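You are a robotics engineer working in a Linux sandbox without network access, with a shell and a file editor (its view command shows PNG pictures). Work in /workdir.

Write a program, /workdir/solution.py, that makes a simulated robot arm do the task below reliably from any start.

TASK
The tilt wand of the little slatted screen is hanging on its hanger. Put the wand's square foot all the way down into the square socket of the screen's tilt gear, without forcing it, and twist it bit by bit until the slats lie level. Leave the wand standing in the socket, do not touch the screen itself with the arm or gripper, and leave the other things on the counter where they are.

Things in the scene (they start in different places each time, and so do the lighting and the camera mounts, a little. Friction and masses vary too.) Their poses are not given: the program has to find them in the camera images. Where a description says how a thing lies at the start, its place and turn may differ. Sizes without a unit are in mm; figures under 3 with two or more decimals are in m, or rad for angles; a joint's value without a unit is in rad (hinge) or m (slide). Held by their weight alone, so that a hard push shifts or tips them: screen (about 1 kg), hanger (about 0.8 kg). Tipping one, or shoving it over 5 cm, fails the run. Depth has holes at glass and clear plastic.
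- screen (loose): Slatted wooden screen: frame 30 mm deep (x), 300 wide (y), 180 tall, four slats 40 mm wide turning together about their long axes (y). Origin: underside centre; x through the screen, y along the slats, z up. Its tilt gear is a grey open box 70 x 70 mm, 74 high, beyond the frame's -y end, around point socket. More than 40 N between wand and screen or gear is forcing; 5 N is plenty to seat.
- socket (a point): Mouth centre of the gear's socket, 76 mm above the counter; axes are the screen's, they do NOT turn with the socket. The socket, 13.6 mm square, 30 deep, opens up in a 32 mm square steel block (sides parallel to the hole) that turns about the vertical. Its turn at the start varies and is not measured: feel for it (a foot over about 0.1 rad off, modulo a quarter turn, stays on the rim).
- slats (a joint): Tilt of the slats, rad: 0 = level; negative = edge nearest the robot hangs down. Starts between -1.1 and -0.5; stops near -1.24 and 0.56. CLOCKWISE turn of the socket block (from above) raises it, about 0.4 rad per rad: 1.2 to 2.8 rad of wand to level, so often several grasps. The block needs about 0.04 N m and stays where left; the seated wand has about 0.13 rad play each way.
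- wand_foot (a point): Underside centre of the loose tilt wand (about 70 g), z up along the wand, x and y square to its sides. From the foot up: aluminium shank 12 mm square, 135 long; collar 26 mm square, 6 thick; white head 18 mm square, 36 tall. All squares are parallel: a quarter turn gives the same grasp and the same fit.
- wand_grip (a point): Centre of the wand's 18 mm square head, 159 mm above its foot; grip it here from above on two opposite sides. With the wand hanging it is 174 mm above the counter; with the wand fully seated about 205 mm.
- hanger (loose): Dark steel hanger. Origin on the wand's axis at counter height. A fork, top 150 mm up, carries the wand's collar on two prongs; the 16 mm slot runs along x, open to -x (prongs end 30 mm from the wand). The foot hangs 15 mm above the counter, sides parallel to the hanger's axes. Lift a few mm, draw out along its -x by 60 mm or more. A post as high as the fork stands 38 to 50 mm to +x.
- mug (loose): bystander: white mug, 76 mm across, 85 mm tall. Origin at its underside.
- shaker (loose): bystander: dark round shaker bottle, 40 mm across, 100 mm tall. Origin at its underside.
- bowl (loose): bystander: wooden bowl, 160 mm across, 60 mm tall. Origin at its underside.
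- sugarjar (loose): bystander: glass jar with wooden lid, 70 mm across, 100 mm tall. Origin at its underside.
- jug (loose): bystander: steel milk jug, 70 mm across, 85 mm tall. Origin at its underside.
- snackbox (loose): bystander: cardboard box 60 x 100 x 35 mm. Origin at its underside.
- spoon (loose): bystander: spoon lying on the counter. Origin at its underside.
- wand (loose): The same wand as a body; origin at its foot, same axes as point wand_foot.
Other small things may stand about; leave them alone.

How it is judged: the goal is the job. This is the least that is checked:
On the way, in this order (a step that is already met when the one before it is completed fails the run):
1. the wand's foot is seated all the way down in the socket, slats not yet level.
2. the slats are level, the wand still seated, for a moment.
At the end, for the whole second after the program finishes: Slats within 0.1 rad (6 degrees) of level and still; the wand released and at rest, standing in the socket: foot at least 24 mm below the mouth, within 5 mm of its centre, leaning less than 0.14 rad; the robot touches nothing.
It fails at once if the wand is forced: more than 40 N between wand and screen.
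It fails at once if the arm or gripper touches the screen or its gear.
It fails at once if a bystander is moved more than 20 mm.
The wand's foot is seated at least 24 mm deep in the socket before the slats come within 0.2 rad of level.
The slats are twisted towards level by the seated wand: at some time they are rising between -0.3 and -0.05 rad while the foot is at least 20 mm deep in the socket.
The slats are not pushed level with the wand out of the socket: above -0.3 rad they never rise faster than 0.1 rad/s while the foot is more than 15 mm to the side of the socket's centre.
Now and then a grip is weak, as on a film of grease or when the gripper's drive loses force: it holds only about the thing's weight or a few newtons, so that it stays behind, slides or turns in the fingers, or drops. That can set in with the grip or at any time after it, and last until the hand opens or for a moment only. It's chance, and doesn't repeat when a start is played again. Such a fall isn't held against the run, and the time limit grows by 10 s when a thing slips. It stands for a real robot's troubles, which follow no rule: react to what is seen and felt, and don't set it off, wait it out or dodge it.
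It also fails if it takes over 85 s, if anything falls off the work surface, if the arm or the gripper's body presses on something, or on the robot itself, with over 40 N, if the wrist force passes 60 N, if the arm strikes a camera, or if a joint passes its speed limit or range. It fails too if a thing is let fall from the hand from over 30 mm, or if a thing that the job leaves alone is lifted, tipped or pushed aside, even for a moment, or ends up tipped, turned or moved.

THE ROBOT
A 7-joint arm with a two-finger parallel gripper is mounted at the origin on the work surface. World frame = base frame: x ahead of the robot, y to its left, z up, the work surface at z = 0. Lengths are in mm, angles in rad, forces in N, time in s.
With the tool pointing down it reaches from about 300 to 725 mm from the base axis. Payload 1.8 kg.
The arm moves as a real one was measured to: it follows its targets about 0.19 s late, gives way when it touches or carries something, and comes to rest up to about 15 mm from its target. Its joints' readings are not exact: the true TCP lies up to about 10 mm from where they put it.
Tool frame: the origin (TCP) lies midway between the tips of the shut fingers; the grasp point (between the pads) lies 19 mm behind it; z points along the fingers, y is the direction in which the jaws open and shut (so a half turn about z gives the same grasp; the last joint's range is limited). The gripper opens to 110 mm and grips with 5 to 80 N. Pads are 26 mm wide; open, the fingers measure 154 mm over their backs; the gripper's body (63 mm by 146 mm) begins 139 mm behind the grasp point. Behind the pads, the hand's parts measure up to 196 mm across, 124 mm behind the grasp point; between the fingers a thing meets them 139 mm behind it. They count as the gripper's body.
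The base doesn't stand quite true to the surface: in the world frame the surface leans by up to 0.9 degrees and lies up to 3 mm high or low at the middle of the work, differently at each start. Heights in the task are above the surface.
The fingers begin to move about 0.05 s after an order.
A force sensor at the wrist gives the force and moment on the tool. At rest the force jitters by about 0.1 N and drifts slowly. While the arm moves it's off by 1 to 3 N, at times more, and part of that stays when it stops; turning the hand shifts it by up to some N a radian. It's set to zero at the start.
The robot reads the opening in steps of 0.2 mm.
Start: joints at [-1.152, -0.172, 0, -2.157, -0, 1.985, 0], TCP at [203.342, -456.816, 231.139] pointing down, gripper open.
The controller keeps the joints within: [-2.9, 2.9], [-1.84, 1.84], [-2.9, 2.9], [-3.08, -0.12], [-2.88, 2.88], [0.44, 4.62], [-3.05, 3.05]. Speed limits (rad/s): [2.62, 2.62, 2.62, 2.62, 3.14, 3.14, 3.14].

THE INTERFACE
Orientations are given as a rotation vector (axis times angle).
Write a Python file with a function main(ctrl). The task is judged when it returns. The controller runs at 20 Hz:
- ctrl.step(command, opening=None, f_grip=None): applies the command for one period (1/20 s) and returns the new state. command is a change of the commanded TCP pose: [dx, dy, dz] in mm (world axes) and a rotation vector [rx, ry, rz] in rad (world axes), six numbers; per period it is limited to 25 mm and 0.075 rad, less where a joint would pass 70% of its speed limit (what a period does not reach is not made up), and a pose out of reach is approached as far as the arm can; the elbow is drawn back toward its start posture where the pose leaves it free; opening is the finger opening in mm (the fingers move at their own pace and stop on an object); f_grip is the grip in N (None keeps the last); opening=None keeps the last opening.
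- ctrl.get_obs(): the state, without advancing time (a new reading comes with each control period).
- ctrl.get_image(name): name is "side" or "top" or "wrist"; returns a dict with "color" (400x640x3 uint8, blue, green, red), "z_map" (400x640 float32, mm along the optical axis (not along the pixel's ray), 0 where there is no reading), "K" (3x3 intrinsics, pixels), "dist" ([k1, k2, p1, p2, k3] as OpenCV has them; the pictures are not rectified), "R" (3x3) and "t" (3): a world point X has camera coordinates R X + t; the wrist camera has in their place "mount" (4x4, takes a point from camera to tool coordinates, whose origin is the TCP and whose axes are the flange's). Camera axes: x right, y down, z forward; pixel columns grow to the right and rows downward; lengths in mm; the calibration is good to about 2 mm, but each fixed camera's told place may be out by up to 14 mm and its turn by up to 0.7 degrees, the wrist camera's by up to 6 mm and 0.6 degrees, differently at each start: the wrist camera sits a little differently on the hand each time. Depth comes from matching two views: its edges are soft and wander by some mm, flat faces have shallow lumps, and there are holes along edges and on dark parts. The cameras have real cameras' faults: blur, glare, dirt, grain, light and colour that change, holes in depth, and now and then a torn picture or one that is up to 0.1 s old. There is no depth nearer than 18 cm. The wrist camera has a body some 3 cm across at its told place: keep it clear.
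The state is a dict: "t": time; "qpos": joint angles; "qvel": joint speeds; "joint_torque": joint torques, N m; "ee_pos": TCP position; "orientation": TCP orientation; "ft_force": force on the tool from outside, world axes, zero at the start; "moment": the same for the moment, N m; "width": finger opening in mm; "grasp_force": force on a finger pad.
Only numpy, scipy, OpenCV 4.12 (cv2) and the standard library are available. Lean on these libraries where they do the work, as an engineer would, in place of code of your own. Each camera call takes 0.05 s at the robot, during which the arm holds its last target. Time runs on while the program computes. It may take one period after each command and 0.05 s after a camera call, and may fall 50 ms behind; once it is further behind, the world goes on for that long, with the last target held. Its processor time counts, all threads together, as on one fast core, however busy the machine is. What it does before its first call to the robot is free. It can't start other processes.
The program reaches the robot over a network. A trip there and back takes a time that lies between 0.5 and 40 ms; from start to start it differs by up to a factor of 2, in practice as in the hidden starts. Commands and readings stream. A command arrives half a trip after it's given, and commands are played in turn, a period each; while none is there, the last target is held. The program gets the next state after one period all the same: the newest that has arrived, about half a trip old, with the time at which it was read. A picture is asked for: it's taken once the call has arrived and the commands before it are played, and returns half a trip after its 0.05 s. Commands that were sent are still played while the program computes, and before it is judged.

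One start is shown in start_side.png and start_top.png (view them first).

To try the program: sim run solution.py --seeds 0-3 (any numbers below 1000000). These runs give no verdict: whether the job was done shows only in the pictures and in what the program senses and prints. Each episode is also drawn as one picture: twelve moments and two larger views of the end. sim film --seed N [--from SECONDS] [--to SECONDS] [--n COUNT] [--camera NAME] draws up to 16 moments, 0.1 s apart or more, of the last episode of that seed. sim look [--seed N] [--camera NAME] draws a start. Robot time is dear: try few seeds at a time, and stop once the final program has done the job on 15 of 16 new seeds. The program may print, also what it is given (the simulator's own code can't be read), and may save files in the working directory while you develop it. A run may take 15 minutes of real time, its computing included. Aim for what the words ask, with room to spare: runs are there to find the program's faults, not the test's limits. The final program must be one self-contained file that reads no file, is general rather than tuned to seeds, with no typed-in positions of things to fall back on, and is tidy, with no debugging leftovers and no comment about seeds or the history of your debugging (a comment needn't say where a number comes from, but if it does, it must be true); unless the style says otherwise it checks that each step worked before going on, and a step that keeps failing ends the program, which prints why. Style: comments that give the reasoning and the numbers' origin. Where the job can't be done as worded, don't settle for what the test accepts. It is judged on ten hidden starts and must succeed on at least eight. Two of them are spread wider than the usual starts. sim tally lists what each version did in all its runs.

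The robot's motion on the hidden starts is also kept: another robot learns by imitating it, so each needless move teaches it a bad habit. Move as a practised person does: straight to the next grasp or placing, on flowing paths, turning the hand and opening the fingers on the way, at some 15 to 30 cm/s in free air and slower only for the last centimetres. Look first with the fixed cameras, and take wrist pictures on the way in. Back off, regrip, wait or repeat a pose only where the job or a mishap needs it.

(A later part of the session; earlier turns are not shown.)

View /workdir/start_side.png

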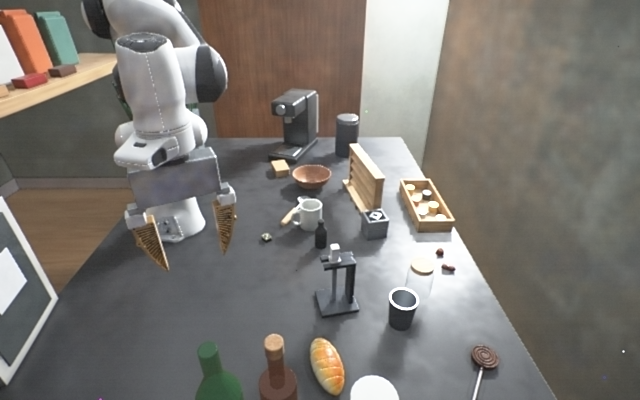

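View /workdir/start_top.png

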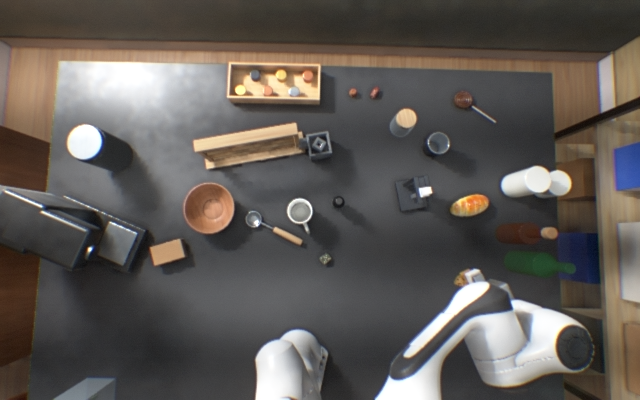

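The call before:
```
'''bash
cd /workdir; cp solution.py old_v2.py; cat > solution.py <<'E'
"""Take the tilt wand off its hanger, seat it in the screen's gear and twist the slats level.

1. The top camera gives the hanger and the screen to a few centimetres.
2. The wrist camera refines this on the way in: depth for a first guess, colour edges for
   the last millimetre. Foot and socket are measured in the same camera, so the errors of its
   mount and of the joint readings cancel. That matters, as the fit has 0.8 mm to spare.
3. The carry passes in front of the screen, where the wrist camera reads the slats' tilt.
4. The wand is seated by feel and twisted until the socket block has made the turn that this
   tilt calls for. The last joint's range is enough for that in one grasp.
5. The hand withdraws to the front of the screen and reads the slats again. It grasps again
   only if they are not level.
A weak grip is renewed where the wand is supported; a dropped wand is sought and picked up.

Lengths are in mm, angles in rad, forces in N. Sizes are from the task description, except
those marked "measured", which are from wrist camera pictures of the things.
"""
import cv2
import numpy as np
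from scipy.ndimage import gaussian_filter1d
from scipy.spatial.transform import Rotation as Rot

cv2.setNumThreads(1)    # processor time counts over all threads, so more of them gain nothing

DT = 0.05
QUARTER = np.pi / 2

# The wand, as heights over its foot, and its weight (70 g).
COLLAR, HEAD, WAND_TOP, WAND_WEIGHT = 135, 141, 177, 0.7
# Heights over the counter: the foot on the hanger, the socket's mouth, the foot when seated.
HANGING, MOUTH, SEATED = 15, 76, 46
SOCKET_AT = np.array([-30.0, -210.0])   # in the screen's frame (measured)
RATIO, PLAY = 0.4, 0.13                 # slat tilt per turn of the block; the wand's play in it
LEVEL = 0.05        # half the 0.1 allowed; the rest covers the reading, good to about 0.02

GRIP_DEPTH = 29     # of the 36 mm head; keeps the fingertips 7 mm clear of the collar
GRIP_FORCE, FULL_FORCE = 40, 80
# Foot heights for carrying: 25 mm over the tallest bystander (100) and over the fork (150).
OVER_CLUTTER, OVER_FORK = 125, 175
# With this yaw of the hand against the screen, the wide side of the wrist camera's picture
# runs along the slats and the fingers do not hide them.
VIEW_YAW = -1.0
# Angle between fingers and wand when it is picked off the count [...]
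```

        # Friction opposes the way each joint has to go. A slow integral takes up what the model
        # misses; it pauses in fast motion, whose lag says nothing about steady loads.
        self.sliding = np.clip(self.sliding + (0.3 * (speed + creep) + error) / REVERSAL, -1, 1)
        calm = 1 / (1 + (np.abs(speed[:6]).max() / 0.1) ** 2)
        self.trim = self.trim + 2.5 * DT * calm * K @ error * min(1, 0.003 / (np.abs(error).max() + 1e-9))
        torque = D @ speed + M @ (after - before) / DT + FRICTION * self.sliding + SAG + self.trim
        torque += J_flange[2] * WAND_WEIGHT * (self.holding and self.stiff)
        lead = J @ np.linalg.solve(K, torque)

        # Stay under the controller's limits per period (25 mm, 0.075 rad, 0.092 rad per joint):
        # what it cut off would be missing from the record of the commanded pose.
        step = difference(self.sent, (wanted[0] + lead[:3], Rot.from_rotvec(lead[3:]) * wanted[1]))
        step /= max(1, np.linalg.norm(step[:3]) / 24, np.linalg.norm(step[3:]) / 0.074,
                    np.abs(inverse @ step).max() / 0.085)
        self.obs = self.ctrl.step(step, opening=self.opening, f_grip=self.force)
        self.sent = self.sent[0] + step[:3], Rot.from_rotvec(step[3:]) * self.sent[1]
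        self.trail = self.trail[1:] + [wanted]

        if self.holding:
            if self.obs["width"] < 5:   # far under the 12 mm shank
                raise Lost("the wand has left the fingers")
            self.weak |= self.obs["grasp_force"] < 0.7 * GRIP_FORCE

    def run(self, left=0.0):
        """Follow the path until only `left` seconds of it remain."""
        while self.left > left + 1e-6:
            self.tick()

    def wait(self, seconds):
        for _ in range(round(seconds / DT)):
            self.tick()

    def picture(self, name):
        """A picture and the hand's frame at that time, 55 ms (measured) before the next reading."""
        before, t = self.hand, self.obs["t"]
        image = self.ctrl.get_image(name)
        self.obs = self.ctrl.get_obs()
        self.trail = self.trail[1:] + self.trail[-1:]
        share = np.clip(1 - 0.055 / max(self.obs["t"] - t, DT), 0, 1)
        move = np.linalg.inv(before) @ self.hand
        turn = Rot.from_rotvec(share * Rot.from_matrix(move[:3, :3]).as_rotvec())
        return image, before @ frame(turn.as_matrix(), share * move[:3, 3])


# ---------------------------------------------------------------------------- seeing

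class View:
    """One picture. A `pose` argument is the camera's frame in the coordinates wanted."""

    rays = {}   # undistorted ray of each pixel, per camera

    def __init__(self, image, pose):
        self.K, self.dist, self.pose = image["K"], image["dist"], pose
        depth = image["z_map"]
        key = self.K.tobytes()
        if key not in self.rays:
            h, w = depth.shape
            grid = np.dstack(np.meshgrid(np.arange(w), np.arange(h))).astype(np.float32)
            xy = cv2.undistortPoints(grid.reshape(-1, 1, 2), self.K, self.dist)
            self.rays[key] = np.dstack([xy.reshape(h, w, 2), np.ones((h, w), np.float32)])
        self.cloud, self.valid = self.rays[key] * depth[..., None], depth > 0
        self.color = cv2.GaussianBlur(image["color"].astype(np.float32), (0, 0), 0.7)
        self.clear = np.ones(depth.shape, np.uint8)     # 0 where fingers or held wand are
        self.counter = self.above = None

    def points(self, pose, step=1, masked=True):
        keep = self.valid & (self.clear > 0) if masked else self.valid
        P = cv2.transform(self.cloud[::step, ::step], pose[:3])
        return P.reshape(-1, 3).compress(keep[::step, ::step].ravel(), axis=0)

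    def project(self, pose, points):
        C = within(pose, points)
        uv = cv2.projectPoints(C.reshape(-1, 3), np.zeros(3), np.zeros(3), self.K, self.dist)[0]
        return uv.reshape(*C.shape[:-1], 2)

    def hide(self, pose, corners):
        cv2.fillConvexPoly(self.clear, cv2.convexHull(self.project(pose, corners).astype(np.int32)), 0)

    def find_counter(self):
        """Fit the counter's plane, as the known heights of things are heights above it.

        Sets `counter`, its frame in the world, and `above`, the camera's frame in that frame.
        """
        P = self.points(self.pose, 5)
        P = P[(np.abs(P[:, 2]) < 45) & (np.hypot(P[:, 0], P[:, 1]) < 900)]
        if len(P) < 300:
            return False
        A = np.c_[P[:, :2], np.ones(len(P))]
        plane = np.array([0, 0, np.percentile(P[:, 2], 35)])    # clutter only lies above it
        for tolerance in (15, 8, 4, 2.5, 2.5):
            near = np.abs(A @ plane - P[:, 2]) < tolerance
            plane = np.linalg.lstsq(A[near], P[near, 2], rcond=None)[0]
        self.counter = frame(lean([-plane[0], -plane[1], 1]).as_matrix(), [0, 0, plane[2]])
        self.above = np.linalg.inv(self.counter) @ self.pose
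        return True


def fit_edges(views, pose, model, guess, spans, masked=True):
    """Find the parameters, within guess +- spans, that lay model(*parameters) on colour edges.

    The model gives straight segments. Contrast is averaged along each one, which beats the
    grain of dark pictures; its sign is ignored and its square root taken, so that no change of
    light and no single glint decides. Several views of a thing fixed to the hand add up.
    Returns the parameters and the sharpness: the score over that of misplaced segments.
    """
    view = views[-1]
    x, spans = np.array(guess, float), np.array(spans, float)
    along = np.linspace(0.1, 0.9, 10)[:, None, None]
    steps = np.linspace(-1, 1, 15 if len(x) < 4 else 9)
    grid = np.stack(np.meshgrid(*[steps] * len(x)), axis=-1).reshape(-1, len(x)).astype(np.float32)
    backgrounds = []
    for scale in (1, 0.3, 0.1):     # each grid covers one cell of the last
        uv = view.project(pose, np.array([model(*t) for t in np.vstack([x, x + np.diag(spans * scale)])]))
        a, b = uv[0, :, 0], uv[0, :, 1]
        length = np.linalg.norm(b - a, axis=1)
        normal = (b - a)[:, ::-1] * [1, -1] / length[:, None]
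        # How far each parameter moves each segment sideways, in quarter pixels.
        shift = 4 * ((uv[1:] - uv[0]).mean(axis=2) * normal).sum(axis=2)
        half = int(np.abs(shift).sum(axis=0).max()) + 8
        centres = a + along * (b - a)
        taps = np.float32(centres[:, :, None] + np.arange(-half, half + 1)[:, None] / 4 * normal[:, None])
        merit = 0
        for v in views:
            strip = cv2.remap(v.color, taps.reshape(-1, 2 * half + 1, 2), None, cv2.INTER_LINEAR)
            profile = strip.reshape(*taps.shape[:3], 3).mean(axis=0)
            merit += np.sqrt(np.linalg.norm(profile[:, 4:] - profile[:, :-4], axis=2))
        if masked:
            length *= cv2.remap(view.clear, np.float32(centres), None, cv2.INTER_NEAREST).all(axis=0)
        merit *= length[:, None]
        columns = grid @ np.float32(shift) + np.float32(half - 2)
        low = columns.astype(int)
        part = columns - low
        low += np.arange(len(a)) * merit.shape[1]
        score = (merit.take(low) * (1 - part) + merit.take(low + 1) * part).sum(axis=1)
        x = x + grid[score.argmax()] * spans * scale
        backgrounds.append(np.median(merit, axis=1).sum())
    return x, score.max() / max(backgrounds[0], 1e-6)


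def survey(view):
    """From the top camera: hanger (x, y, yaw up to a half turn) and socket (x, y, screen yaw).

    Among the things 130 to 215 mm tall they are told by length, width, median and greatest
    height. The expected values are their sizes as this camera's blurred depth shows them.
    """
    P = cv2.transform(view.cloud, view.above[:3])
    tall = view.valid & (P[..., 2] > 130) & (P[..., 2] < 215)
    _, labels, stats, _ = cv2.connectedComponentsWithStats(
        cv2.morphologyEx(np.uint8(tall), cv2.MORPH_CLOSE, np.ones((3, 3), np.uint8)))
    labels, P = labels[tall], P[tall]
    hangers, screens = [], []
    for label in np.flatnonzero(stats[1:, cv2.CC_STAT_AREA] > 80) + 1:
        Q = P[labels == label]
        centre, length, width, angle = long_axis(Q)
        if not 250 < np.linalg.norm(centre) < 900:
            continue
        middle, high, top = np.percentile(Q[:, 2], [50, 88, 98])
        size = np.array([length, width, middle, top])
        head = Q[Q[:, 2] >= high, :2].mean(axis=0)
        hangers.append((np.linalg.norm((size - [74, 42, 151, 188]) / [10, 8, 6, 8]), np.r_[head, angle]))
        centre, _, _, angle = long_axis(Q[Q[:, 2] >= middle - 8])   # a screen's top rail
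        screens.append((np.linalg.norm((size - [307, 46, 175, 184]) / [15, 12, 6, 8]),
                        np.r_[centre, wrap(angle - QUARTER, np.pi)]))
    if not hangers:
        return None
    (misfit_h, hanger), (misfit_s, screen) = (min(found, key=lambda f: f[0]) for found in (hangers, screens))
    if max(misfit_h, misfit_s) > 4:     # the right things score about 1, the others 5 or more
        return None
    return hanger, np.r_[apply(planar(*screen), [*SOCKET_AT, 0])[:2], screen[2]]


def mount_error(view, mount, width):
    """How far from their true place the told mount puts the open fingers (pads 26 mm wide)."""
    P = view.points(mount)
    P = P[(P[:, 2] < -12) & (np.abs(P[:, 0]) < 25) & (np.abs(np.abs(P[:, 1]) - width / 2) < 30)]
    left, right = P[P[:, 1] < 0], P[P[:, 1] > 0]
    if min(len(left), len(right)) < 100:
        return None
    # The percentiles pick the right finger's front face and the two pads.
    guess = [np.percentile(right[:, 0], 70) - 13,
             (np.percentile(left[:, 1], 70) + np.percentile(right[:, 1], 10)) / 2, 0]
    edges = np.vstack([line([x0, y, z0], [x1, y, z1], 2) for y in (-width / 2, width / 2)
                       for x0, z0, x1, z1 in ((-12, 0, 12, 0), (-13, -2, -13, -30), (13, -2, 13, -30))])
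    error, sharpness = fit_edges([view], mount, lambda *d: edges + d, guess, [3, 3, 7])
    return error if sharpness > 1.8 else None


def find_head(P, near, foot_height, reach):
    """Centre of the head's top face, for an upright wand with its foot at that height."""
    top = P[np.abs(P[:, 2] - foot_height - WAND_TOP) < 4, :2]
    top = top[np.linalg.norm(top - near[:2], axis=1) < reach]
    if len(top) < 30:
        return None
    top = top[np.linalg.norm(top - np.median(top, axis=0), axis=1) < 16]
    return top.mean(axis=0) if len(top) >= 30 else None


def locate_standing(view, gear):
    """x, y of the head of a wand that stands all the way down in the socket."""
    return find_head(view.points(view.above), gear, SEATED, 30)


def locate_hanging(view, near):
    """x, y of the hanging wand and the hanger's yaw. The fork is 80 x 44 mm (measured)."""
    P = view.points(view.above, 2)
    P = P[P[:, 2] > 140]
    head = find_head(P, near, HANGING, 60)
    if head is None:
        return None
    fork = P[np.abs(P[:, 2] - 150) < 4, :2] - head
    fork = fork[np.linalg.norm(fork, axis=1) < 85]
    if len(fork) < 100:
        return None
    # The right yaw puts the fork's points inside its outline and none in the open slot.
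    yaws = np.arange(-np.pi, np.pi, 0.03)
    x, y = fork @ heading(yaws), np.abs(fork @ heading(yaws + QUARTER))
    inside = np.clip(np.minimum(22 - y, 40 - np.abs(x - 10)), -3, 3) - 6 * ((x < -14) & (y < 6))
    edges = np.vstack([line([-30, -22, 150], [50, -22, 150], 4), line([-30, 22, 150], [50, 22, 150], 4),
                       square(26, HANGING + HEAD), square(18, HANGING + WAND_TOP)])
    guess = [*head, yaws[inside.sum(axis=0).argmax()]]
    return fit_edges([view], view.above, lambda *p: apply(planar(*p), edges), guess, [3, 3, 0.09])[0]


BLOCK_EDGES = np.vstack([square(32, MOUTH, 3), square(13.6, MOUTH, 1)])
BOX_EDGES = np.vstack([square(70, 74, 3), square(58, 74, 3)])   # walls 6 mm (measured)


def locate_gear(view, near):
    """x, y of the socket, the screen's yaw, and the block's yaw up to a quarter turn."""
    P = within(planar(*near[:3]), view.points(view.above, 2))
    P = P[(np.abs(P[:, :2]) < 80).all(axis=1)]
    tops, floor = P[np.abs(P[:, 2] - 75) < 6, :2], P[P[:, 2] < 55, :2]
    if len(tops) < 100:
        return None
    # On a 2 mm map the gear is a high square rim round a high ring, with a moat between them.
    tops_map, floor_map = (np.histogram2d(*Q.T, bins=80, range=[[-80, 80]] * 2)[0] for Q in (tops, floor))
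    r = np.abs(np.arange(-40, 41, 2))
    ring, radius = np.maximum.outer(r, r), np.hypot.outer(r, r)
    template = (1.0 * (((ring > 29) & (ring < 35)) | ((radius > 9) & (radius < 16)))
                - ((radius > 22) & (ring < 27)) - 0.5 * (ring > 37))
    match = cv2.matchTemplate(np.float32(tops_map - 0.5 * floor_map), np.float32(template), cv2.TM_CCOEFF_NORMED)
    if match.max() < 0.25:      # the gear scores about 0.5
        return None
    centre = (np.array(np.unravel_index(match.argmax(), match.shape)) - 19.5) * 2
    # Only the block's corners reach 16 to 23 mm out: their fourfold mean direction gives its turn.
    corners = (tops - centre) @ [1, 1j]
    corners = corners[(np.abs(corners) > 15) & (np.abs(corners) < 23)]
    turn = np.angle(-np.sum((corners / np.abs(corners)) ** 4)) / 4

    def edges(x, y, box, block):
        return np.vstack([apply(planar(x, y, box), BOX_EDGES), apply(planar(x, y, block), BLOCK_EDGES)])

    guess = [*apply(planar(*near[:3]), [*centre, 0])[:2], near[2], near[2] + turn]
    gear, sharpness = fit_edges([view], view.above, edges, guess, [3, 3, 0.07, 0.2])
    return gear if sharpness > 1.4 else None    # it is over 2 in a picture without motion blur


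def slat_profiles(angles, camera, tilts):
    """Heights at which rays in the screen's x-z plane first hit it; a row for each tilt.

    Measured: top rail 34 mm wide from z = 166 up, base plate 12 mm thick, slats 3 mm thick
    on axes 37 mm apart from z = 36 up.
    """
    c, s, slope = np.cos(tilts)[:, None], np.sin(tilts)[:, None], np.tan(angles)

    def x_at(z):
        return camera[0] + slope * (camera[2] - z)

    rail_front = camera[2] + (17 + camera[0]) / slope
    heights = np.where(x_at(180) > -17, 180, np.where(x_at(166) > -17, rail_front, 12))
    for axis in 36 + 37 * np.arange(4):
        x = x_at(axis)
        # Upper face and near edge: normal, distance from the axis, tangent, half extent.
        for nx, nz, offset, tx, tz, half in ((s, c, 1.5, c, -s, 20), (-c, s, 20, s, c, 1.5)):
            z = (offset - nx * x) / (nz - nx * slope + 1e-9)
            heights = np.maximum(heights, np.where(np.abs(tx * (x - slope * z) + tz * z) <= half, axis + z, 0))
    return heights


def slat_tilt(view, gear):
    """The slats' tilt, from a view of the screen's front.

    Only some 15 mm of each slat show, too little for a plane fit on blurred depth. So the depth
    is averaged along the slats into one profile and matched with equally blurred model profiles.
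    """
    step, per_pixel, blur = 0.001, 2.3, 1.7     # rad per bin, bins per pixel, pixels (measured)
    T = np.linalg.inv(planar(*gear[:3]) @ planar(*-SOCKET_AT, 0)) @ view.above
    P = view.points(T)
    P = P[(np.abs(P[:, 1]) < 120) & (np.abs(P[:, 0] + 12) < 35) & (P[:, 2] < 190)].astype(float)
    if len(P) < 4000 or T[0, 3] > -90:      # too little seen, or from too steeply above
        return None
    middle = P[:, 1].mean()

    def profile(skew):
        camera = T[:3, 3] + [skew * (T[1, 3] - middle), 0, 0]
        # From the base plate to the middle of the top rail: both serve as height references.
        angles = np.arange(np.arctan2(-26 - camera[0], camera[2] - 12), np.arctan2(-camera[0], camera[2] - 180), step)
        seen = np.arctan2(P[:, 0] + skew * (P[:, 1] - middle) - camera[0], camera[2] - P[:, 2])
        bins = np.round((seen - angles[0]) / step).astype(int)
        keep = (bins >= 0) & (bins < len(angles))
        bins, z = bins[keep], P[keep, 2]
        count = np.bincount(bins, minlength=len(angles))
        mean = np.bincount(bins, z, len(angles)) / np.maximum(count, 1)
        return np.abs(z - mean[bins]).sum() / max(len(z), 1), camera, angles, mean, count

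    # The small gear box gives the screen's yaw to 0.02 only; the crispest profile does better.
    _, camera, angles, heights, count = min(map(profile, np.linspace(-0.024, 0.024, 9)), key=lambda p: p[0])
    good = count > 5
    if good.mean() < 0.6:
        return None
    heights = np.interp(angles, angles[good], heights[good])
    # Averaged depth is good to about 0.3 mm, but wanders sideways by part of a pixel.
    weight = good / np.hypot(0.3, 0.6 * per_pixel * np.gradient(gaussian_filter1d(heights, 2)))
    fine = angles[0] + np.arange(3 * len(angles)) * step / 3

    def best(tilts, shifts):
        models = np.array([slat_profiles(fine, camera + [dx, 0, 0], tilts) for dx in shifts])
        miss = gaussian_filter1d(models, 3 * blur * per_pixel, mode="nearest", truncate=3)[..., ::3] - heights
        miss -= np.clip(miss @ weight ** 2 / np.sum(weight ** 2), -0.7, 0.7)[..., None]    # counter fit's error
        cost = np.sqrt(1 + (miss * weight) ** 2).mean(axis=-1)
        i, j = np.unravel_index(cost.argmin(), cost.shape)
        return tilts[j], shifts[i], cost[i, j]

    tilt, dx, _ = best(np.arange(-1.25, 0.6, 0.1), np.arange(-3.0, 3.1))    # from stop to stop
    tilt, dx, cost = best(tilt + np.linspace(-0.1, 0.1, 21), dx + np.linspace(-0.7, 0.7, 5))
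    return tilt if cost < 2 else None       # a good match costs 1.1 to 1.5


def head_top(view, mount):
    """Where the top of a wand gripped from above lies on the tool's z axis."""
    P = view.points(mount, masked=False)
    z = P[(np.abs(P[:, 0]) < 6) & (np.abs(P[:, 1]) < 5) & (P[:, 2] < 5), 2]
    return float(np.median(z)) if len(z) > 40 else None


# What the wrist camera sees of a wand gripped from above: the foot's near edges, the shank's
# lower part, and the collar's front edge between the fingertips.
SHANK_EDGES = np.vstack([line([6, -6, 0], [6, 6, 0]), line([6, -6, 0], [-6, -6, 0]),
                         line([6, 6, 0], [6, 6, 80], 3), line([6, -6, 0], [6, -6, 80], 3),
                         line([-6, -6, 0], [-6, -6, 50], 2), line([13, -7, COLLAR], [13, 7, COLLAR], 2)])
# The outline of the wand's +x side, which faces up when it lies or is gripped at a slant.
SIDE_EDGES = np.vstack([line([6, -6, 0], [6, 6, 0]), line([6, 6, 0], [6, 6, 120], 4),
                        line([6, -6, 0], [6, -6, 120], 4), line([13, -12, COLLAR], [13, 12, COLLAR])])


def measure_upright(views, mount, top):
    """The frame of a wand gripped from above. It mirrors the counter, so views are pooled."""
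    P = views[-1].points(mount, masked=False)
    # A weak grip lets the wand swing. The shank's face 100 mm below the pads shows that in
    # depth, if only to a few mm; the foot is 1.6 times as far down.
    face = P[(np.abs(P[:, 2] - top - 115) < 20) & (np.abs(P[:, 1]) < 5) & (np.abs(P[:, 0]) < 35), 0]
    swing = 1.6 * (np.median(face) - 6) if len(face) > 15 else 0.0
    guess = [0, swing if abs(swing) > 4 else 0, 0, 0]
    fit, _ = fit_edges(views, mount, lambda *p: apply(upright_grip(top, *p), SHANK_EDGES),
                       guess, [4, 5, 3, 0.12], masked=False)
    return upright_grip(top, *fit)


def measure_slanted(view, mount, held):
    """Refine the frame of a wand gripped at a slant: its face from depth, the rest from edges."""
    P = within(held, view.points(mount, masked=False))
    P = P[(np.abs(P[:, 0] - 6) < 12) & (np.abs(P[:, 1]) < 14) & (P[:, 2] > 35) & (P[:, 2] < 120)]
    if len(P) < 200:
        return held
    middle = np.median(P[:, 1])
    face = P[np.abs(P[:, 1] - middle) < 2.5]
    for tolerance in (12, 2, 1):
        slope, offset = np.polyfit(face[:, 2], face[:, 0] - 6, 1)
        face = face[np.abs(face[:, 0] - 6 - offset - slope * face[:, 2]) < tolerance]
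        if len(face) < 30:
            return held

    def moved(foot_y, collar_y, slide):
        up = [slope, (collar_y - foot_y) / COLLAR, 1]
        return held @ frame(lean(up).as_matrix(), [offset + slope * slide, foot_y, slide])

    fit, _ = fit_edges([view], mount, lambda *p: apply(moved(*p), SIDE_EDGES),
                       [middle, middle / 2, 0], [4, 3, 5], masked=False)
    return moved(*fit)


def locate_lying(view):
    """x, y of the collar and the direction of the foot, for a wand lying on the counter."""
    P = view.points(view.above)
    P = P[(P[:, 2] > -10) & (np.hypot(P[:, 0], P[:, 1]) < 900)]
    cells = np.clip((P[:, :2] + 900) // 3, 0, 599).astype(int) @ [600, 1]       # a 3 mm height map
    with np.errstate(invalid="ignore"):
        heights = np.bincount(cells, P[:, 2], 600 ** 2) / np.bincount(cells, minlength=600 ** 2)
    starts = np.flatnonzero(np.abs(heights - 24) < 3)       # the collar's top is 26 mm up
    if len(starts) == 0:
        return None
    starts = starts[::len(starts) // 600 + 1]
    starts = np.c_[starts // 600, starts % 600] * 3 - 898.5
    # Try each such spot and direction against the wand's spine and the bare counter beside it.
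    spine = apply(lying(0, 0, 0), [[6, 0, z] for z in range(6, 125, 13)] + [[9, 0, z] for z in (142, 152, 162, 170)])
    beside = [[x, y, 0] for x in (-25, 40, 80, 120) for y in (-19, 19)] + [[-54, 0, 0], [147, 0, 0]]
    model = np.vstack([spine, beside])
    yaws = np.arange(-np.pi, np.pi, 0.04)
    offsets = np.array([apply(planar(0, 0, yaw), model)[:, :2] for yaw in yaws], np.float32)
    spots = np.clip((np.float32(starts + 900)[:, None, None] + offsets) / 3, 0, 599).astype(np.int32)
    # Depth holes and neighbours count as a bounded miss.
    miss = np.minimum(np.nan_to_num(np.abs(heights[spots[..., 0] * 600 + spots[..., 1]] - model[:, 2]), nan=3), 6)
    cost = miss.mean(axis=2)
    i, j = np.unravel_index(cost.argmin(), cost.shape)
    if cost[i, j] > 2.2:
        return None
    edges = np.vstack([SIDE_EDGES, line([9, -9, WAND_TOP], [9, 9, WAND_TOP])])
    return fit_edges([view], view.above, lambda *p: apply(lying(*p), edges), [*starts[i], yaws[j]], [6, 6, 0.06])[0]


# ---------------------------------------------------------------------------- the job

class Job:
    """The steps. Places are in the counter's frame, as the latest picture showed it."""

    def __init__(self, ctrl):
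        self.arm = Arm(ctrl)
        self.mount = self.counter = None
        self.hanger = self.gear = self.fallen = self.tilt = None    # as the locate_* functions give them
        self.clutter = None             # points of all that stood on the counter at the start
        self.held = None                # the gripped wand's frame in the tool's
        self.slanted = False
        self.top, self.grip_views = -GRIP_DEPTH, []

    # Poses

    def over(self, x, y, z, yaw):
        """Hand pose with the TCP there, square to the counter."""
        return as_pose(self.counter @ planar(x, y, yaw, z) @ np.diag([1, -1, -1, 1]), yaw)

    def foot_at(self, x, y, z, yaw):
        """Hand pose that holds the wand square to the counter with its foot there."""
        return as_pose(self.counter @ planar(x, y, yaw, z) @ np.linalg.inv(self.held), yaw)

    def foot(self):
        return within(self.counter, apply(self.arm.hand, self.held[:3, 3]))

    def viewpoint(self, z):
        """Hand pose with the camera some 140 mm in front of the frame, seeing slats and gear."""
        x, y, _ = apply(planar(*self.gear[:3]), [-130, -15, 0])
        return self.over(x, y, z, self.gear[2] + VIEW_YAW)

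    def last_yaw(self):
        """The hand's most clockwise yaw at the socket: the last joint's 3.05 less a margin."""
        return bearing(self.gear) - 2.9

    def choose_quarter(self):
        """Of the four yaws that fit the socket, take the nearest that leaves room for the twist."""
        if self.slanted:    # leaning toward the robot's right: within reach, and off the screen
            low = bearing(self.gear) - 2.8
        else:
            low = max(self.last_yaw() - min(self.tilt / RATIO, 0) + 2 * PLAY, self.arm.goal[3] - QUARTER / 2)
        self.gear[3] = low + (self.gear[3] - low) % QUARTER

    # Looking

    def prepare(self):
        """Find hanger and screen from the top, and calibrate the wrist camera on the fingers."""
        for _ in range(6):
            image, _ = self.arm.picture("top")
            view = View(image, np.linalg.inv(frame(image["R"], image["t"])))
            found = view.find_counter() and survey(view)
            if found:
                break
        else:
            raise Failure("the top camera does not show the hanger and the screen")
        self.hanger, self.gear = found[0], np.r_[found[1], 0.0]
        self.counter = view.counter
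        P = view.points(view.above, 2)
        self.clutter = P[(P[:, 2] > 12) & (P[:, 2] < 215)]      # above the noise, below the arm
        for _ in range(6):
            image, _ = self.arm.picture("wrist")
            error = mount_error(View(image, image["mount"]), image["mount"], self.arm.obs["width"])
            if error is not None:
                self.mount = frame(np.eye(3), -error) @ image["mount"]
                return
        raise Failure("the wrist camera does not show the fingertips")

    def look(self):
        """A wrist picture with fingers and held wand masked. It also keeps track of the grip."""
        for _ in range(3):
            image, hand = self.arm.picture("wrist")
            view = View(image, hand @ self.mount)
            for side in (-1, 1):    # a finger's outline, with a few mm to spare
                view.hide(self.mount, [[x, side * (self.arm.obs["width"] / 2 + y), z] for x in (-16, 16)
                                       for y, z in ((-2, 3), (5, 3), (26, -60), (40, -120), (-2, -120))])
            if self.held is not None:
                self.follow_grip(view)
                for side, ends in ((15, (0, COLLAR)), (29, (COLLAR, WAND_TOP))):
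                    view.hide(self.mount, apply(self.held, np.vstack([square(side, z, 1)[:, 0] for z in ends])))
            if view.find_counter():
                self.counter = view.counter
                return view
        raise Failure("the wrist camera does not show the counter")

    def see(self, finder, trouble):
        """Look until finder(view) has an answer; a torn or blurred picture does not last."""
        for _ in range(4):
            found = finder(self.look())
            if found is not None:
                return found
            self.arm.wait(0.15)
        raise trouble

    def follow_grip(self, view):
        if self.slanted:
            self.held = measure_slanted(view, self.mount, self.held)
            return
        top = head_top(view, self.mount)
        if top is None:
            return
        slid = bool(self.grip_views) and abs(top - self.top) > 1.5  # it repeats to 0.3 mm otherwise
        if slid:
            self.arm.weak, self.arm.force = True, FULL_FORCE
        self.top, self.grip_views = top, ([] if slid else self.grip_views[-5:]) + [view]
        if slid:
            self.measure_grip()

    def measure_grip(self):
        if not self.grip_views:
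            raise Lost("the wand's head does not show between the fingers")
        self.held = measure_upright(self.grip_views, self.mount, self.top)

    def track_gear(self):
        """Update the gear, counting the block's yaw on from the value expected."""
        gear = self.see(lambda view: locate_gear(view, self.gear), Failure("cannot see the socket"))
        self.gear = np.r_[gear[:3], self.gear[3] + wrap(gear[3] - self.gear[3])]

    def read_slats(self):
        """Read the tilt until two pictures agree, or else take the median of three."""
        tilts = []
        for _ in range(10):
            view = self.look()
            gear = locate_gear(view, self.gear)
            self.arm.tick()     # spreads the computing over periods, so that the arm moves on
            tilt = None if gear is None else slat_tilt(view, gear)
            if tilt is not None:
                self.gear = gear
                tilts.append(tilt)
                if len(tilts) == 3 or len(tilts) == 2 and np.ptp(tilts) < 0.045:
                    break
            self.arm.tick()
        if not tilts:
            raise Failure("cannot see the slats")
        self.tilt = float(np.median(tilts))
        return view

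    # Gripping

    def close(self, held):
        """Close on the wand, expected at `held`; True if the grip is firm."""
        arm = self.arm
        arm.opening, arm.force = 0, GRIP_FORCE
        for _ in range(12):
            arm.tick()
            if 7 < arm.obs["width"] < 24 and arm.obs["grasp_force"] > 0.7 * GRIP_FORCE:
                arm.holding, self.held, self.top, self.grip_views = True, held, -GRIP_DEPTH, []
                return True
        return False

    def close_on_head(self):
        return self.close(upright_grip(-GRIP_DEPTH, 0, 0, 0, 0))

    def open(self, width=40):
        self.arm.holding = self.arm.weak = self.slanted = False
        self.arm.opening, self.held = width, None
        self.arm.wait(0.2)

    # The usual steps

    def take_from_hanger(self):
        arm = self.arm
        top = HANGING + WAND_TOP

        def aim_at_head(z, seconds):
            self.hanger = self.see(lambda view: locate_hanging(view, self.hanger), Lost("no wand on the hanger"))
            yaw = arm.goal[3] + wrap(self.hanger[2] - arm.goal[3])
            arm.aim(self.over(*self.hanger[:2], z, yaw), seconds)

        # Come in a little high and short, where the camera sees the fork past the fingers.
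        yaw = VIEW_YAW + wrap(self.hanger[2] - VIEW_YAW)
        arm.opening = 60
        arm.aim(self.over(*(self.hanger[:2] - 20 * heading(yaw)), top + 50, yaw), 0.8)
        arm.run(0.25)
        aim_at_head(top + 10, 0.75)
        arm.run(0.15)
        for _ in range(4):
            aim_at_head(top - GRIP_DEPTH, 0.75)
            arm.run()
            arm.tick()
            if self.close_on_head():
                # The short lift off the fork also shows whether the wand comes along.
                arm.shift([0, 0, 10], 0.4)
                arm.run()
                self.look()
                if self.grip_views and self.top < 5 - GRIP_DEPTH and not arm.weak:
                    return
            print("the grip on the hanging wand did not hold; gripping again")
            self.open(60)
        raise Failure("cannot get a firm grip on the hanging wand")

    def carry(self):
        """Draw the wand out of the fork while rising, and pass in front of the screen."""
        arm = self.arm
        draw = -75 * heading(self.hanger[2])
        out, via = self.hanger[:2] + draw, self.viewpoint(0)[:2]
        route = np.c_[np.vstack([np.linspace(out, via), np.linspace(via, self.gear[:2])]), np.zeros(100)]
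        # The fork's outline, widened by 30 mm for the shank and the rounding of corners.
        past_fork = (np.abs(within(planar(*self.hanger), route)[:, :2] - [10, 0]) < [70, 52]).all(axis=1).any()
        height = (OVER_FORK if past_fork else OVER_CLUTTER) + WAND_TOP - GRIP_DEPTH
        arm.shift([*draw, 0], 0.9)
        arm.shift([0, 0, self.over(*out, height, 0)[2] - arm.goal[2]], 1.1)
        arm.run(0.3 if past_fork else 0.5)
        arm.aim(self.viewpoint(height), 1.0)
        self.grip_views = []    # over the hanger the fork hid the shank
        for left in (arm.left - 0.2, arm.left / 2):
            arm.run(left)
            self.look()
        arm.run(0.3)
        self.read_slats()
        self.measure_grip()

    def feel_down(self, spot):
        """Lower the foot at `spot` until it meets the rim or the socket's bottom."""
        arm = self.arm
        forces, pressed, trim = [arm.obs["ft_force"][2]], 0, arm.trim
        arm.aim(self.foot_at(*spot, self.foot()[2], self.gear[3]) * [1, 1, 0, 1, 1, 1]
                + arm.goal * [0, 0, 1, 0, 0, 0], 0.3)
        arm.aim(self.foot_at(*spot, MOUTH - 8, self.gear[3]), 1.0)
        for _ in range(90):
            arm.tick()
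            if len(forces) < 5:     # still in the air: this is the sensor's zero for now
                forces.append(arm.obs["ft_force"][2])
            # In slow motion the reading wavers by 1 N. Inside, the walls may rub for a moment.
            push = arm.obs["ft_force"][2] - np.median(forces)
            pressed = pressed + 1 if push > (3 if arm.stiff else 3.5) else 0
            if pressed >= (1 if arm.stiff else 2):
                break
            if arm.stiff and self.foot()[2] < MOUTH - 2:
                arm.stiff = False
                arm.aim(self.foot_at(*spot, SEATED, self.gear[3]), 0.75)
            elif arm.left < 0.15 and arm.goal[2] > arm.obs["ee_pos"][2] - 15:
                arm.shift([0, 0, -2.5], 0.3)    # the arm gives 1.5 mm per N: 15 mm caps the push
        # Ease off, and drop what the integral gathered against the contact.
        arm.trim = trim
        arm.brake(DT)
        arm.shift([0, 0, max(0, arm.obs["ee_pos"][2] - 2 - arm.goal[2])], 0.3)

    def seat(self):
        arm = self.arm
        self.choose_quarter()
        goal = self.foot_at(*self.gear[:2], MOUTH + 22, self.gear[3])
        arm.aim(np.r_[goal[:2], arm.goal[2], goal[3:]], 1.1)
        arm.run(0.8)
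        arm.aim(goal, 0.8)
        arm.run(0.15)
        self.track_gear()
        # Twice as measured. Then a search in steps smaller than the fit's 1.6 mm and 0.2 rad,
        # mostly along the wand's x, where the foot is hardest to see.
        for dx, dy, turn in [(0, 0, 0), (0, 0, 0), (1.2, 0, 0), (-1.2, 0, 0), (0, 1.2, 0), (0, -1.2, 0),
                             (0, 0, 0.14), (0, 0, -0.14), (2.4, 0, 0), (-2.4, 0, 0), (3.6, 0, 0), (-3.6, 0, 0)]:
            offset = apply(planar(0, 0, self.gear[3]), [dx, dy, 0])[:2]
            arm.stiff = True
            arm.aim(self.foot_at(*(self.gear[:2] + offset), MOUTH + 6, self.gear[3] + turn), 0.65)
            arm.run(0.05)
            self.track_gear()
            self.gear[3] += turn
            self.feel_down(self.gear[:2] + offset)
            # Only the picture tells the depth for sure: the wand may have slid up in the fingers.
            self.track_gear()
            if self.foot()[2] < SEATED + 2.5:
                return
            print("the foot is not down in the socket; trying again")
        raise Failure("the foot does not go down into the socket")

    def twist(self, slack):
        """Turn the block by what the slats' tilt calls for, checking each bit on the block.

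        `slack` is how far the wand is known to turn before the block follows.
        """
        arm = self.arm
        target, sense = self.gear[3] + self.tilt / RATIO, np.sign(self.tilt)
        arm.stiff = False
        for _ in range(6):
            start = arm.goal[3]
            turn = max(target - self.gear[3] + sense * slack, self.last_yaw() - 0.1 - start)
            if turn * sense < 0.06:     # 0.024 rad of slat tilt, or the last joint's end
                return
            if arm.weak:    # the socket holds the wand, so the grip can be renewed on the spot
                print("the grip has weakened; gripping again")
                self.open(30)
                if not self.close_on_head():
                    raise Lost("no firm grip on the seated wand")
            axis = self.counter @ planar(*self.gear[:2], 0)
            hand = frame(rotation(arm.goal).as_matrix(), arm.goal[:3])
            arm.aim(as_pose(axis @ planar(0, 0, turn) @ np.linalg.inv(axis) @ hand, start + turn), 0.4)
            while arm.left > 0 and not arm.weak:
                arm.tick()
            arm.brake(0.25 if arm.left > 0 else DT)
            arm.run()
            self.gear[3] += arm.goal[3] - start - sense * slack
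            self.track_gear()
            slack = 0.0

    def withdraw(self):
        """Let go, back away to the viewpoint, and check the slats and the standing wand."""
        arm = self.arm
        self.open()
        arm.stiff = True
        arm.shift([0, 0, 60], 0.7)
        arm.run(0.3)    # the fingertips are past the head before they move sideways
        arm.aim(self.viewpoint(SEATED + WAND_TOP + 42), 1.0)
        arm.run(0.2)
        if locate_standing(self.read_slats(), self.gear) is None:
            self.see(lambda view: locate_standing(view, self.gear), Lost("the wand does not stand in the socket"))

    # After a mishap

    def take_in_socket(self):
        """Grip the standing wand again, for another twist."""
        arm = self.arm
        top = SEATED + WAND_TOP
        self.choose_quarter()
        arm.opening = 50
        arm.aim(self.over(*self.gear[:2], top + 15, self.gear[3]), 1.0)
        arm.run(0.05)
        head = self.see(lambda view: locate_standing(view, self.gear), Lost("no wand in the socket"))
        arm.aim(self.over(*head, top - GRIP_DEPTH, self.gear[3]), 0.8)
        arm.run()
        arm.tick()
        arm.stiff = False
        if not self.close_on_head():
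            raise Lost("no firm grip on the standing wand")
        self.track_gear()

    def seek(self):
        """Look for the wand from high up: here first, then round the gear and the hanger."""
        arm = self.arm
        arm.brake(0.4)
        self.open(60)
        arm.stiff = True
        here = arm.goal[:2]
        arm.shift([0, 0, max(0, 300 - arm.goal[2])], 0.8)
        arm.run(0.4)
        for place in (here, self.gear[:2], self.hanger[:2]):
            # The camera looks down 70 mm ahead of the TCP, and the fingers hide what is behind.
            for yaw in (VIEW_YAW, VIEW_YAW + 2):
                spot = place - 40 * heading(yaw)
                spot *= np.clip(np.linalg.norm(spot), 330, 660) / np.linalg.norm(spot)
                arm.aim(self.over(*spot, 300, yaw), 0.8)
                arm.run()
                arm.wait(0.1)
                view = self.look()
                if locate_standing(view, self.gear) is not None:
                    return "socket"
                if locate_hanging(view, self.hanger) is not None:
                    return "hanger"
                self.fallen = locate_lying(view)
                if self.fallen is not None:
                    return "counter"
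        raise Failure("the wand is not on the hanger, in the socket or flat on the counter")

    def has_room(self, x, y, yaw):
        """Whether the hand can lean in over the head of a wand that lies there."""
        P = within(planar(x, y, yaw), self.clutter)
        back, aside = -P[:, 0] - 17, np.abs(P[:, 1])    # from the TCP at the grasp
        by_wand = (back > -185) & (back < 70) & (aside < 55)
        # The hand is up to 196 mm wide; its axis rises 0.7 mm per mm and its underside lies some
        # 55 mm lower. The margins cover the top camera's 25 mm error in place.
        under_hand = (back > 70) & (back < 420) & (aside < 125) & (P[:, 2] > 0.7 * back - 70)
        # Across the arm's reach and at these radii the lean keeps every joint in its range.
        return (370 < np.hypot(x, y) < 570 and abs(wrap(yaw - bearing([x, y]) + 1.65, 2 * np.pi)) < 0.35
                and np.count_nonzero(by_wand | under_hand) < 3)

    def move_to_free_spot(self):
        """Take the lying wand by its shank from above and lay it where the hand has room."""
        arm = self.arm
        spots = [(*(r * heading(b)), b - turned) for r in range(390, 560, 40)
                 for b in np.arange(-0.9, 0.6, 0.1) for turned in (1.5, 1.9)]
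        spots.sort(key=lambda spot: np.linalg.norm(spot[:2] - self.fallen[:2]))
        spot = next((spot for spot in spots if self.has_room(*spot)), None)
        if spot is None:
            raise Failure("no free spot on the counter for standing the wand up")

        # Grip between the collar and the foot, where the least stands in the hand's way.
        view = self.look()
        P = within(planar(*self.fallen), view.points(view.above))
        P = P[(P[:, 2] > 6) & ((np.abs(P[:, 1]) > 15) | (P[:, 2] > 32))]    # not the wand itself

        def in_the_way(station):
            x, y, z = np.abs(P[:, 0] - station), np.abs(P[:, 1]), P[:, 2]
            return np.count_nonzero((x < 18) & (y < 24 + 0.25 * z) | (x < 90) & (y < 105) & (z > 135))

        station = min((45, 25, 65, 85, 105), key=in_the_way)    # 45 is about its centre of mass
        if in_the_way(station) > 25:
            raise Failure("the wand lies too close to other things to be picked up")
        # A half turn gives the same grasp: use it where the last joint would run out of range.
        flip = np.pi * (abs(wrap(self.fallen[2] - bearing(self.fallen), 2 * np.pi)) > 2.6)

        def at_shank(x, y, yaw, z):
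            grasp = [x, y] + station * heading(yaw)
            return self.over(*grasp, z, bearing(grasp) + wrap(yaw + flip - bearing(grasp), 2 * np.pi))

        arm.opening = 32
        arm.aim(at_shank(*self.fallen, 210), 0.8)       # over the screen's top
        arm.run(0.3)
        arm.aim(at_shank(*self.fallen, 60), 0.9)
        arm.run()
        arm.wait(0.1)
        nearer = locate_lying(self.look())
        if nearer is not None:
            self.fallen = nearer
        arm.aim(at_shank(*self.fallen, 4), 1.0)
        arm.run()
        arm.wait(0.1)
        if not self.close(None):
            raise Lost("no firm grip on the lying wand")
        arm.shift([0, 0, 205], 1.0)
        arm.run(0.3)
        arm.aim(at_shank(*spot, 210), 0.8)
        arm.run(0.3)
        arm.aim(at_shank(*spot, 30), 0.9)
        arm.run(0.1)
        self.look()     # the counter's height here
        arm.aim(at_shank(*spot, 4), 0.7)
        arm.run()
        self.open()
        self.fallen = np.array(spot)

    def take_from_counter(self):
        """Grip the lying wand's head with the hand leaning over it, and stand it up in the air."""
        arm = self.arm
        if not self.has_room(*self.fallen):
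            self.move_to_free_spot()
        held = slanted_grip()

        def at_head(back, lift=0):
            hand = self.counter @ planar(0, 0, 0, lift) @ lying(*self.fallen) @ np.linalg.inv(held)
            return as_pose(hand @ planar(0, 0, 0, -back), bearing(self.fallen) - QUARTER)

        arm.opening = 50
        arm.shift([0, 0, max(0, 150 - arm.goal[2])], 0.8)
        arm.run(0.5)
        arm.aim(at_head(60, 100), 1.0)
        arm.run(0.5)
        for back in (60, 25):
            arm.aim(at_head(back), 0.9)
            arm.run()
            arm.wait(0.1)
            self.fallen = self.see(locate_lying, Lost("the lying wand is not where it was"))
        arm.aim(at_head(0), 0.8)
        arm.run()
        arm.wait(0.1)
        if not self.close(held):
            raise Lost("no firm grip on the lying wand")
        self.slanted = True
        upright = self.foot_at(*self.fallen[:2], OVER_FORK, arm.goal[3])
        arm.shift([0, 0, upright[2] - arm.goal[2]], 1.0)
        arm.run(0.9)    # the foot swings down only once there is room under it
        arm.aim(upright, 1.0)
        arm.run(0.5)
        self.look()
        # On to where the leaning camera sees the gear, for the block's yaw.
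        near = self.gear[:2] - 70 * heading(self.gear[2])
        arm.aim(self.foot_at(*near, OVER_FORK, bearing(near) - 2.0), 1.0)
        arm.run(0.1)
        self.track_gear()

    def run(self):
        self.prepare()
        place = "hanger"
        for _ in range(8):
            try:
                if place == "hanger":
                    self.take_from_hanger()
                    self.carry()
                    self.seat()
                    self.twist(PLAY + 0.03)     # the pads give 0.03 more under the torque (measured)
                elif place == "counter":
                    self.take_from_counter()
                    self.seat()                 # a leaning hand cannot twist: let go, grip from above
                elif place == "socket, seen":
                    self.take_in_socket()
                    self.twist(0.0)
                self.withdraw()
                if abs(self.tilt) < LEVEL:
                    self.arm.run()
                    print(f"done: the wand stands in the socket, the slats lie at {self.tilt:+.2f} rad")
                    return
                print(f"the slats lie at {self.tilt:+.2f} rad; twisting on")
                place = "socket, seen"
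            except Lost as mishap:
                print(f"{mishap}; looking for it")
                place = self.seek()
        raise Failure("the slats are still not level after eight rounds")


def main(ctrl):
    try:
        Job(ctrl).run()
    except Failure as reason:
        print(f"stopped: {reason}")
E
cat > rec.py <<'E'

# ---- dev recorder (not part of the solution) ----
import pickle as _pk
np.set_printoptions(suppress=True,precision=2,linewidth=160)
class _Rec:
    def __init__(s,c): s.c=c; s.steps=[]; s.ims=[]
    def get_obs(s): return s.c.get_obs()
    def step(s,u,opening=None,f_grip=None):
        a=_ARM[0]; err=difference((a.obs['ee_pos'],Rot.from_rotvec(a.obs['orientation'])),a.trail[0]); o=s.c.step(u,opening=opening,f_grip=f_grip)
        s.steps.append(dict(o,u=np.array(u),opening=opening,ref=a.ref.copy(),err=err,slip=a.sliding.copy())); return o
    def get_image(s,n):
        b=s.c.get_obs(); f=s.c.get_image(n); s.ims.append(dict(f,name=n,before=b,obs=s.c.get_obs())); return f
_ARM=[None]; _init=Arm.__init__
def _i(self,c): _ARM[0]=self; _init(self,c)
Arm.__init__=_i
def _trace(name,show):
    f=getattr(Job,name)
    def g(self,*a,**k):
        r=f(self,*a,**k); print('  %.1f %s'%(self.arm.obs['t'],name),*show(self)); return r
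    setattr(Job,name,g)
_trace('prepare',lambda s:(s.hanger,s.gear))
_trace('take_from_hanger',lambda s:(s.hanger,round(s.top,1)))
_trace('carry',lambda s:('tilt %.3f'%s.tilt,s.gear,'foot',s.held[:3,3],'yaw %.2f'%s.held[1,0]))
_trace('feel_down',lambda s:(s.foot()-[*s.gear[:2],SEATED],s.held[:3,3]))
_trace('twist',lambda s:(s.gear,'q7 %.2f'%s.arm.obs['qpos'][6]))
_trace('withdraw',lambda s:('tilt %.3f'%s.tilt,s.gear))
_trace('seek',lambda s:(s.fallen,))
_trace('move_to_free_spot',lambda s:(s.fallen,))
_trace('take_from_counter',lambda s:(s.fallen,s.held[:3,3],s.gear))
_main=main
def main(ctrl):
    r=_Rec(ctrl)
    try: _main(r)
    finally:
        tag='%05d'%(int(abs(r.ims[0]['t'][0]*1000))%100000); print('tag',tag)
        _pk.dump(dict(steps=r.steps,ims=r.ims),open('/workdir/data/%s_%s.pkl'%(_PREFIX,tag),'wb'))
E
cat > v25.py <<'E'
from tru import *
import time
src=open('solution.py').read();a=src.index('def locate_lying');b=src.index('class Job')
exec(src[a:b].replace("    if cost[i, j] >","    print('  cost',cost[i,j].round(2),'other',cost[np.linalg.norm(starts-starts[i],axis=1)>60].min(initial=9).round(2),starts[i],yaws[j].round(2),len(starts))\n    if cost[i, j] >"))
import v12;ims=[]
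for fn in sorted(glob.glob('data/e1_*')):
    d,mount,h,g=load(fn);v=view(d['ims'][-1],mount);t=time.process_time();r=locate_lying(v);print(fn,r,time.process_time()-t)
    if r is not None: ims.append(v12.draw(v,v.above,apply(lying(*r),np.vstack([SIDE_EDGES,line([9,-9,177],[9,9,177])])),size=(500,400)))
cv2.imwrite('a.png',v12.tile(ims,3))
for fn in sorted(glob.glob('data/d2_*')):
    d,mount,h,g=load(fn);print(locate_lying(view(d['ims'][-1],mount)))
    o=[]
    for f in d['ims'][5:]:
        if f['obs']['width']<25:
            v=View(f,mount);top=head_top(v,mount);P=v.points(mount);face = P[(np.abs(P[:, 2] - top - 115) < 20) & (np.abs(P[:, 1]) < 5) & (np.abs(P[:, 0]) < 35), 0];o.append(1.6*(np.median(face)-6))
    print('swing',np.round(o,1),len(face))
E
python3 v25.py
```

View /workdir/a.png

```text
  cost 0.54 other 2.5 [ 373.5 -163.5] -1.58 190
data/e1_14287.pkl [ 372.04 -170.01   -1.55] 0.08307158400000003
  cost 0.49 other 2.28 [565.5 -97.5] -2.06 369
data/e1_18475.pkl [564.13 -98.1   -2.06] 0.1293271519999999
  cost 1.52 other 2.32 [784.5 -22.5] -3.14 436
data/e1_30380.pkl [780.21 -25.67  -3.17] 0.12579990200000002
  cost 0.66 other 2.35 [ 457.5 -124.5] -1.78 255
data/e1_33155.pkl [ 454.07 -124.5    -1.75] 0.08239119200000022
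  cost 0.41 other 2.25 [307.5 -64.5] -1.26 270
data/e1_49731.pkl [308.1  -65.61  -1.27] 0.08304985899999995
  cost 0.78 other 2.54 [ 472.5 -118.5] -1.98 184
data/e1_65219.pkl [ 471.9  -124.16   -2.01] 0.05837524000000016
  cost 2.28 other 2.3 [712.5 157.5] 1.62 121
None
swing [1.  1.8 1.1 1.6 1.9 1.7 2.  2.8] 128
  cost 2.14 other 2.29 [694.5  58.5] 1.54 78
[698.44  61.41   1.49]
swing [1.2 0.9 2.  1.8 1.1 1.6 1.4 0.7 0.6] 145
  cost 2.44 other 2.63 [787.5 115.5] 1.34 305
None
swing [ nan  0.4  0.4  0.3  1.1 -0.4  0.3 -1.5  0.9] 147
  cost 2.15 other 2.54 [760.5 289.5] -1.62 262
[764.19 283.24  -1.65]
swing [-1.  -1.6 -2.3 -1.4 -2.5 -2.1 -2.1 -1.3] 91
  cost 2.38 other 2.61 [742.5 217.5] 1.5 412
None
swing [-0.5  0.8  1.   0.1  0.7 -0.5 -0.9  0.  -0.7 -2.9 -2.1 -4.6 -4.8 -4.6] 138
  cost 2.59 other 2.67 [727.5  94.5] 1.38 152
None
swing [ 0.1  1.1  0.2  1.3  0.1  0.1 -0.5  0.7] 116
  cost 2.29 other 2.52 [646.5  -4.5] 1.46 82
None
swing [2.4 2.8 1.9 2.9 2.3 3.1 2.3 2.1 2.8] 149
  cost 2.67 other 2.74 [853.5 -52.5] 0.18 207
None
swing [-0.1 -0.5 -0.4 -0.9 -0.  -0.5 -1.1 -0.4] 106
  return _methods._mean(a, axis=axis, dtype=dtype,
  ret = ret.dtype.type(ret / rcount)
```

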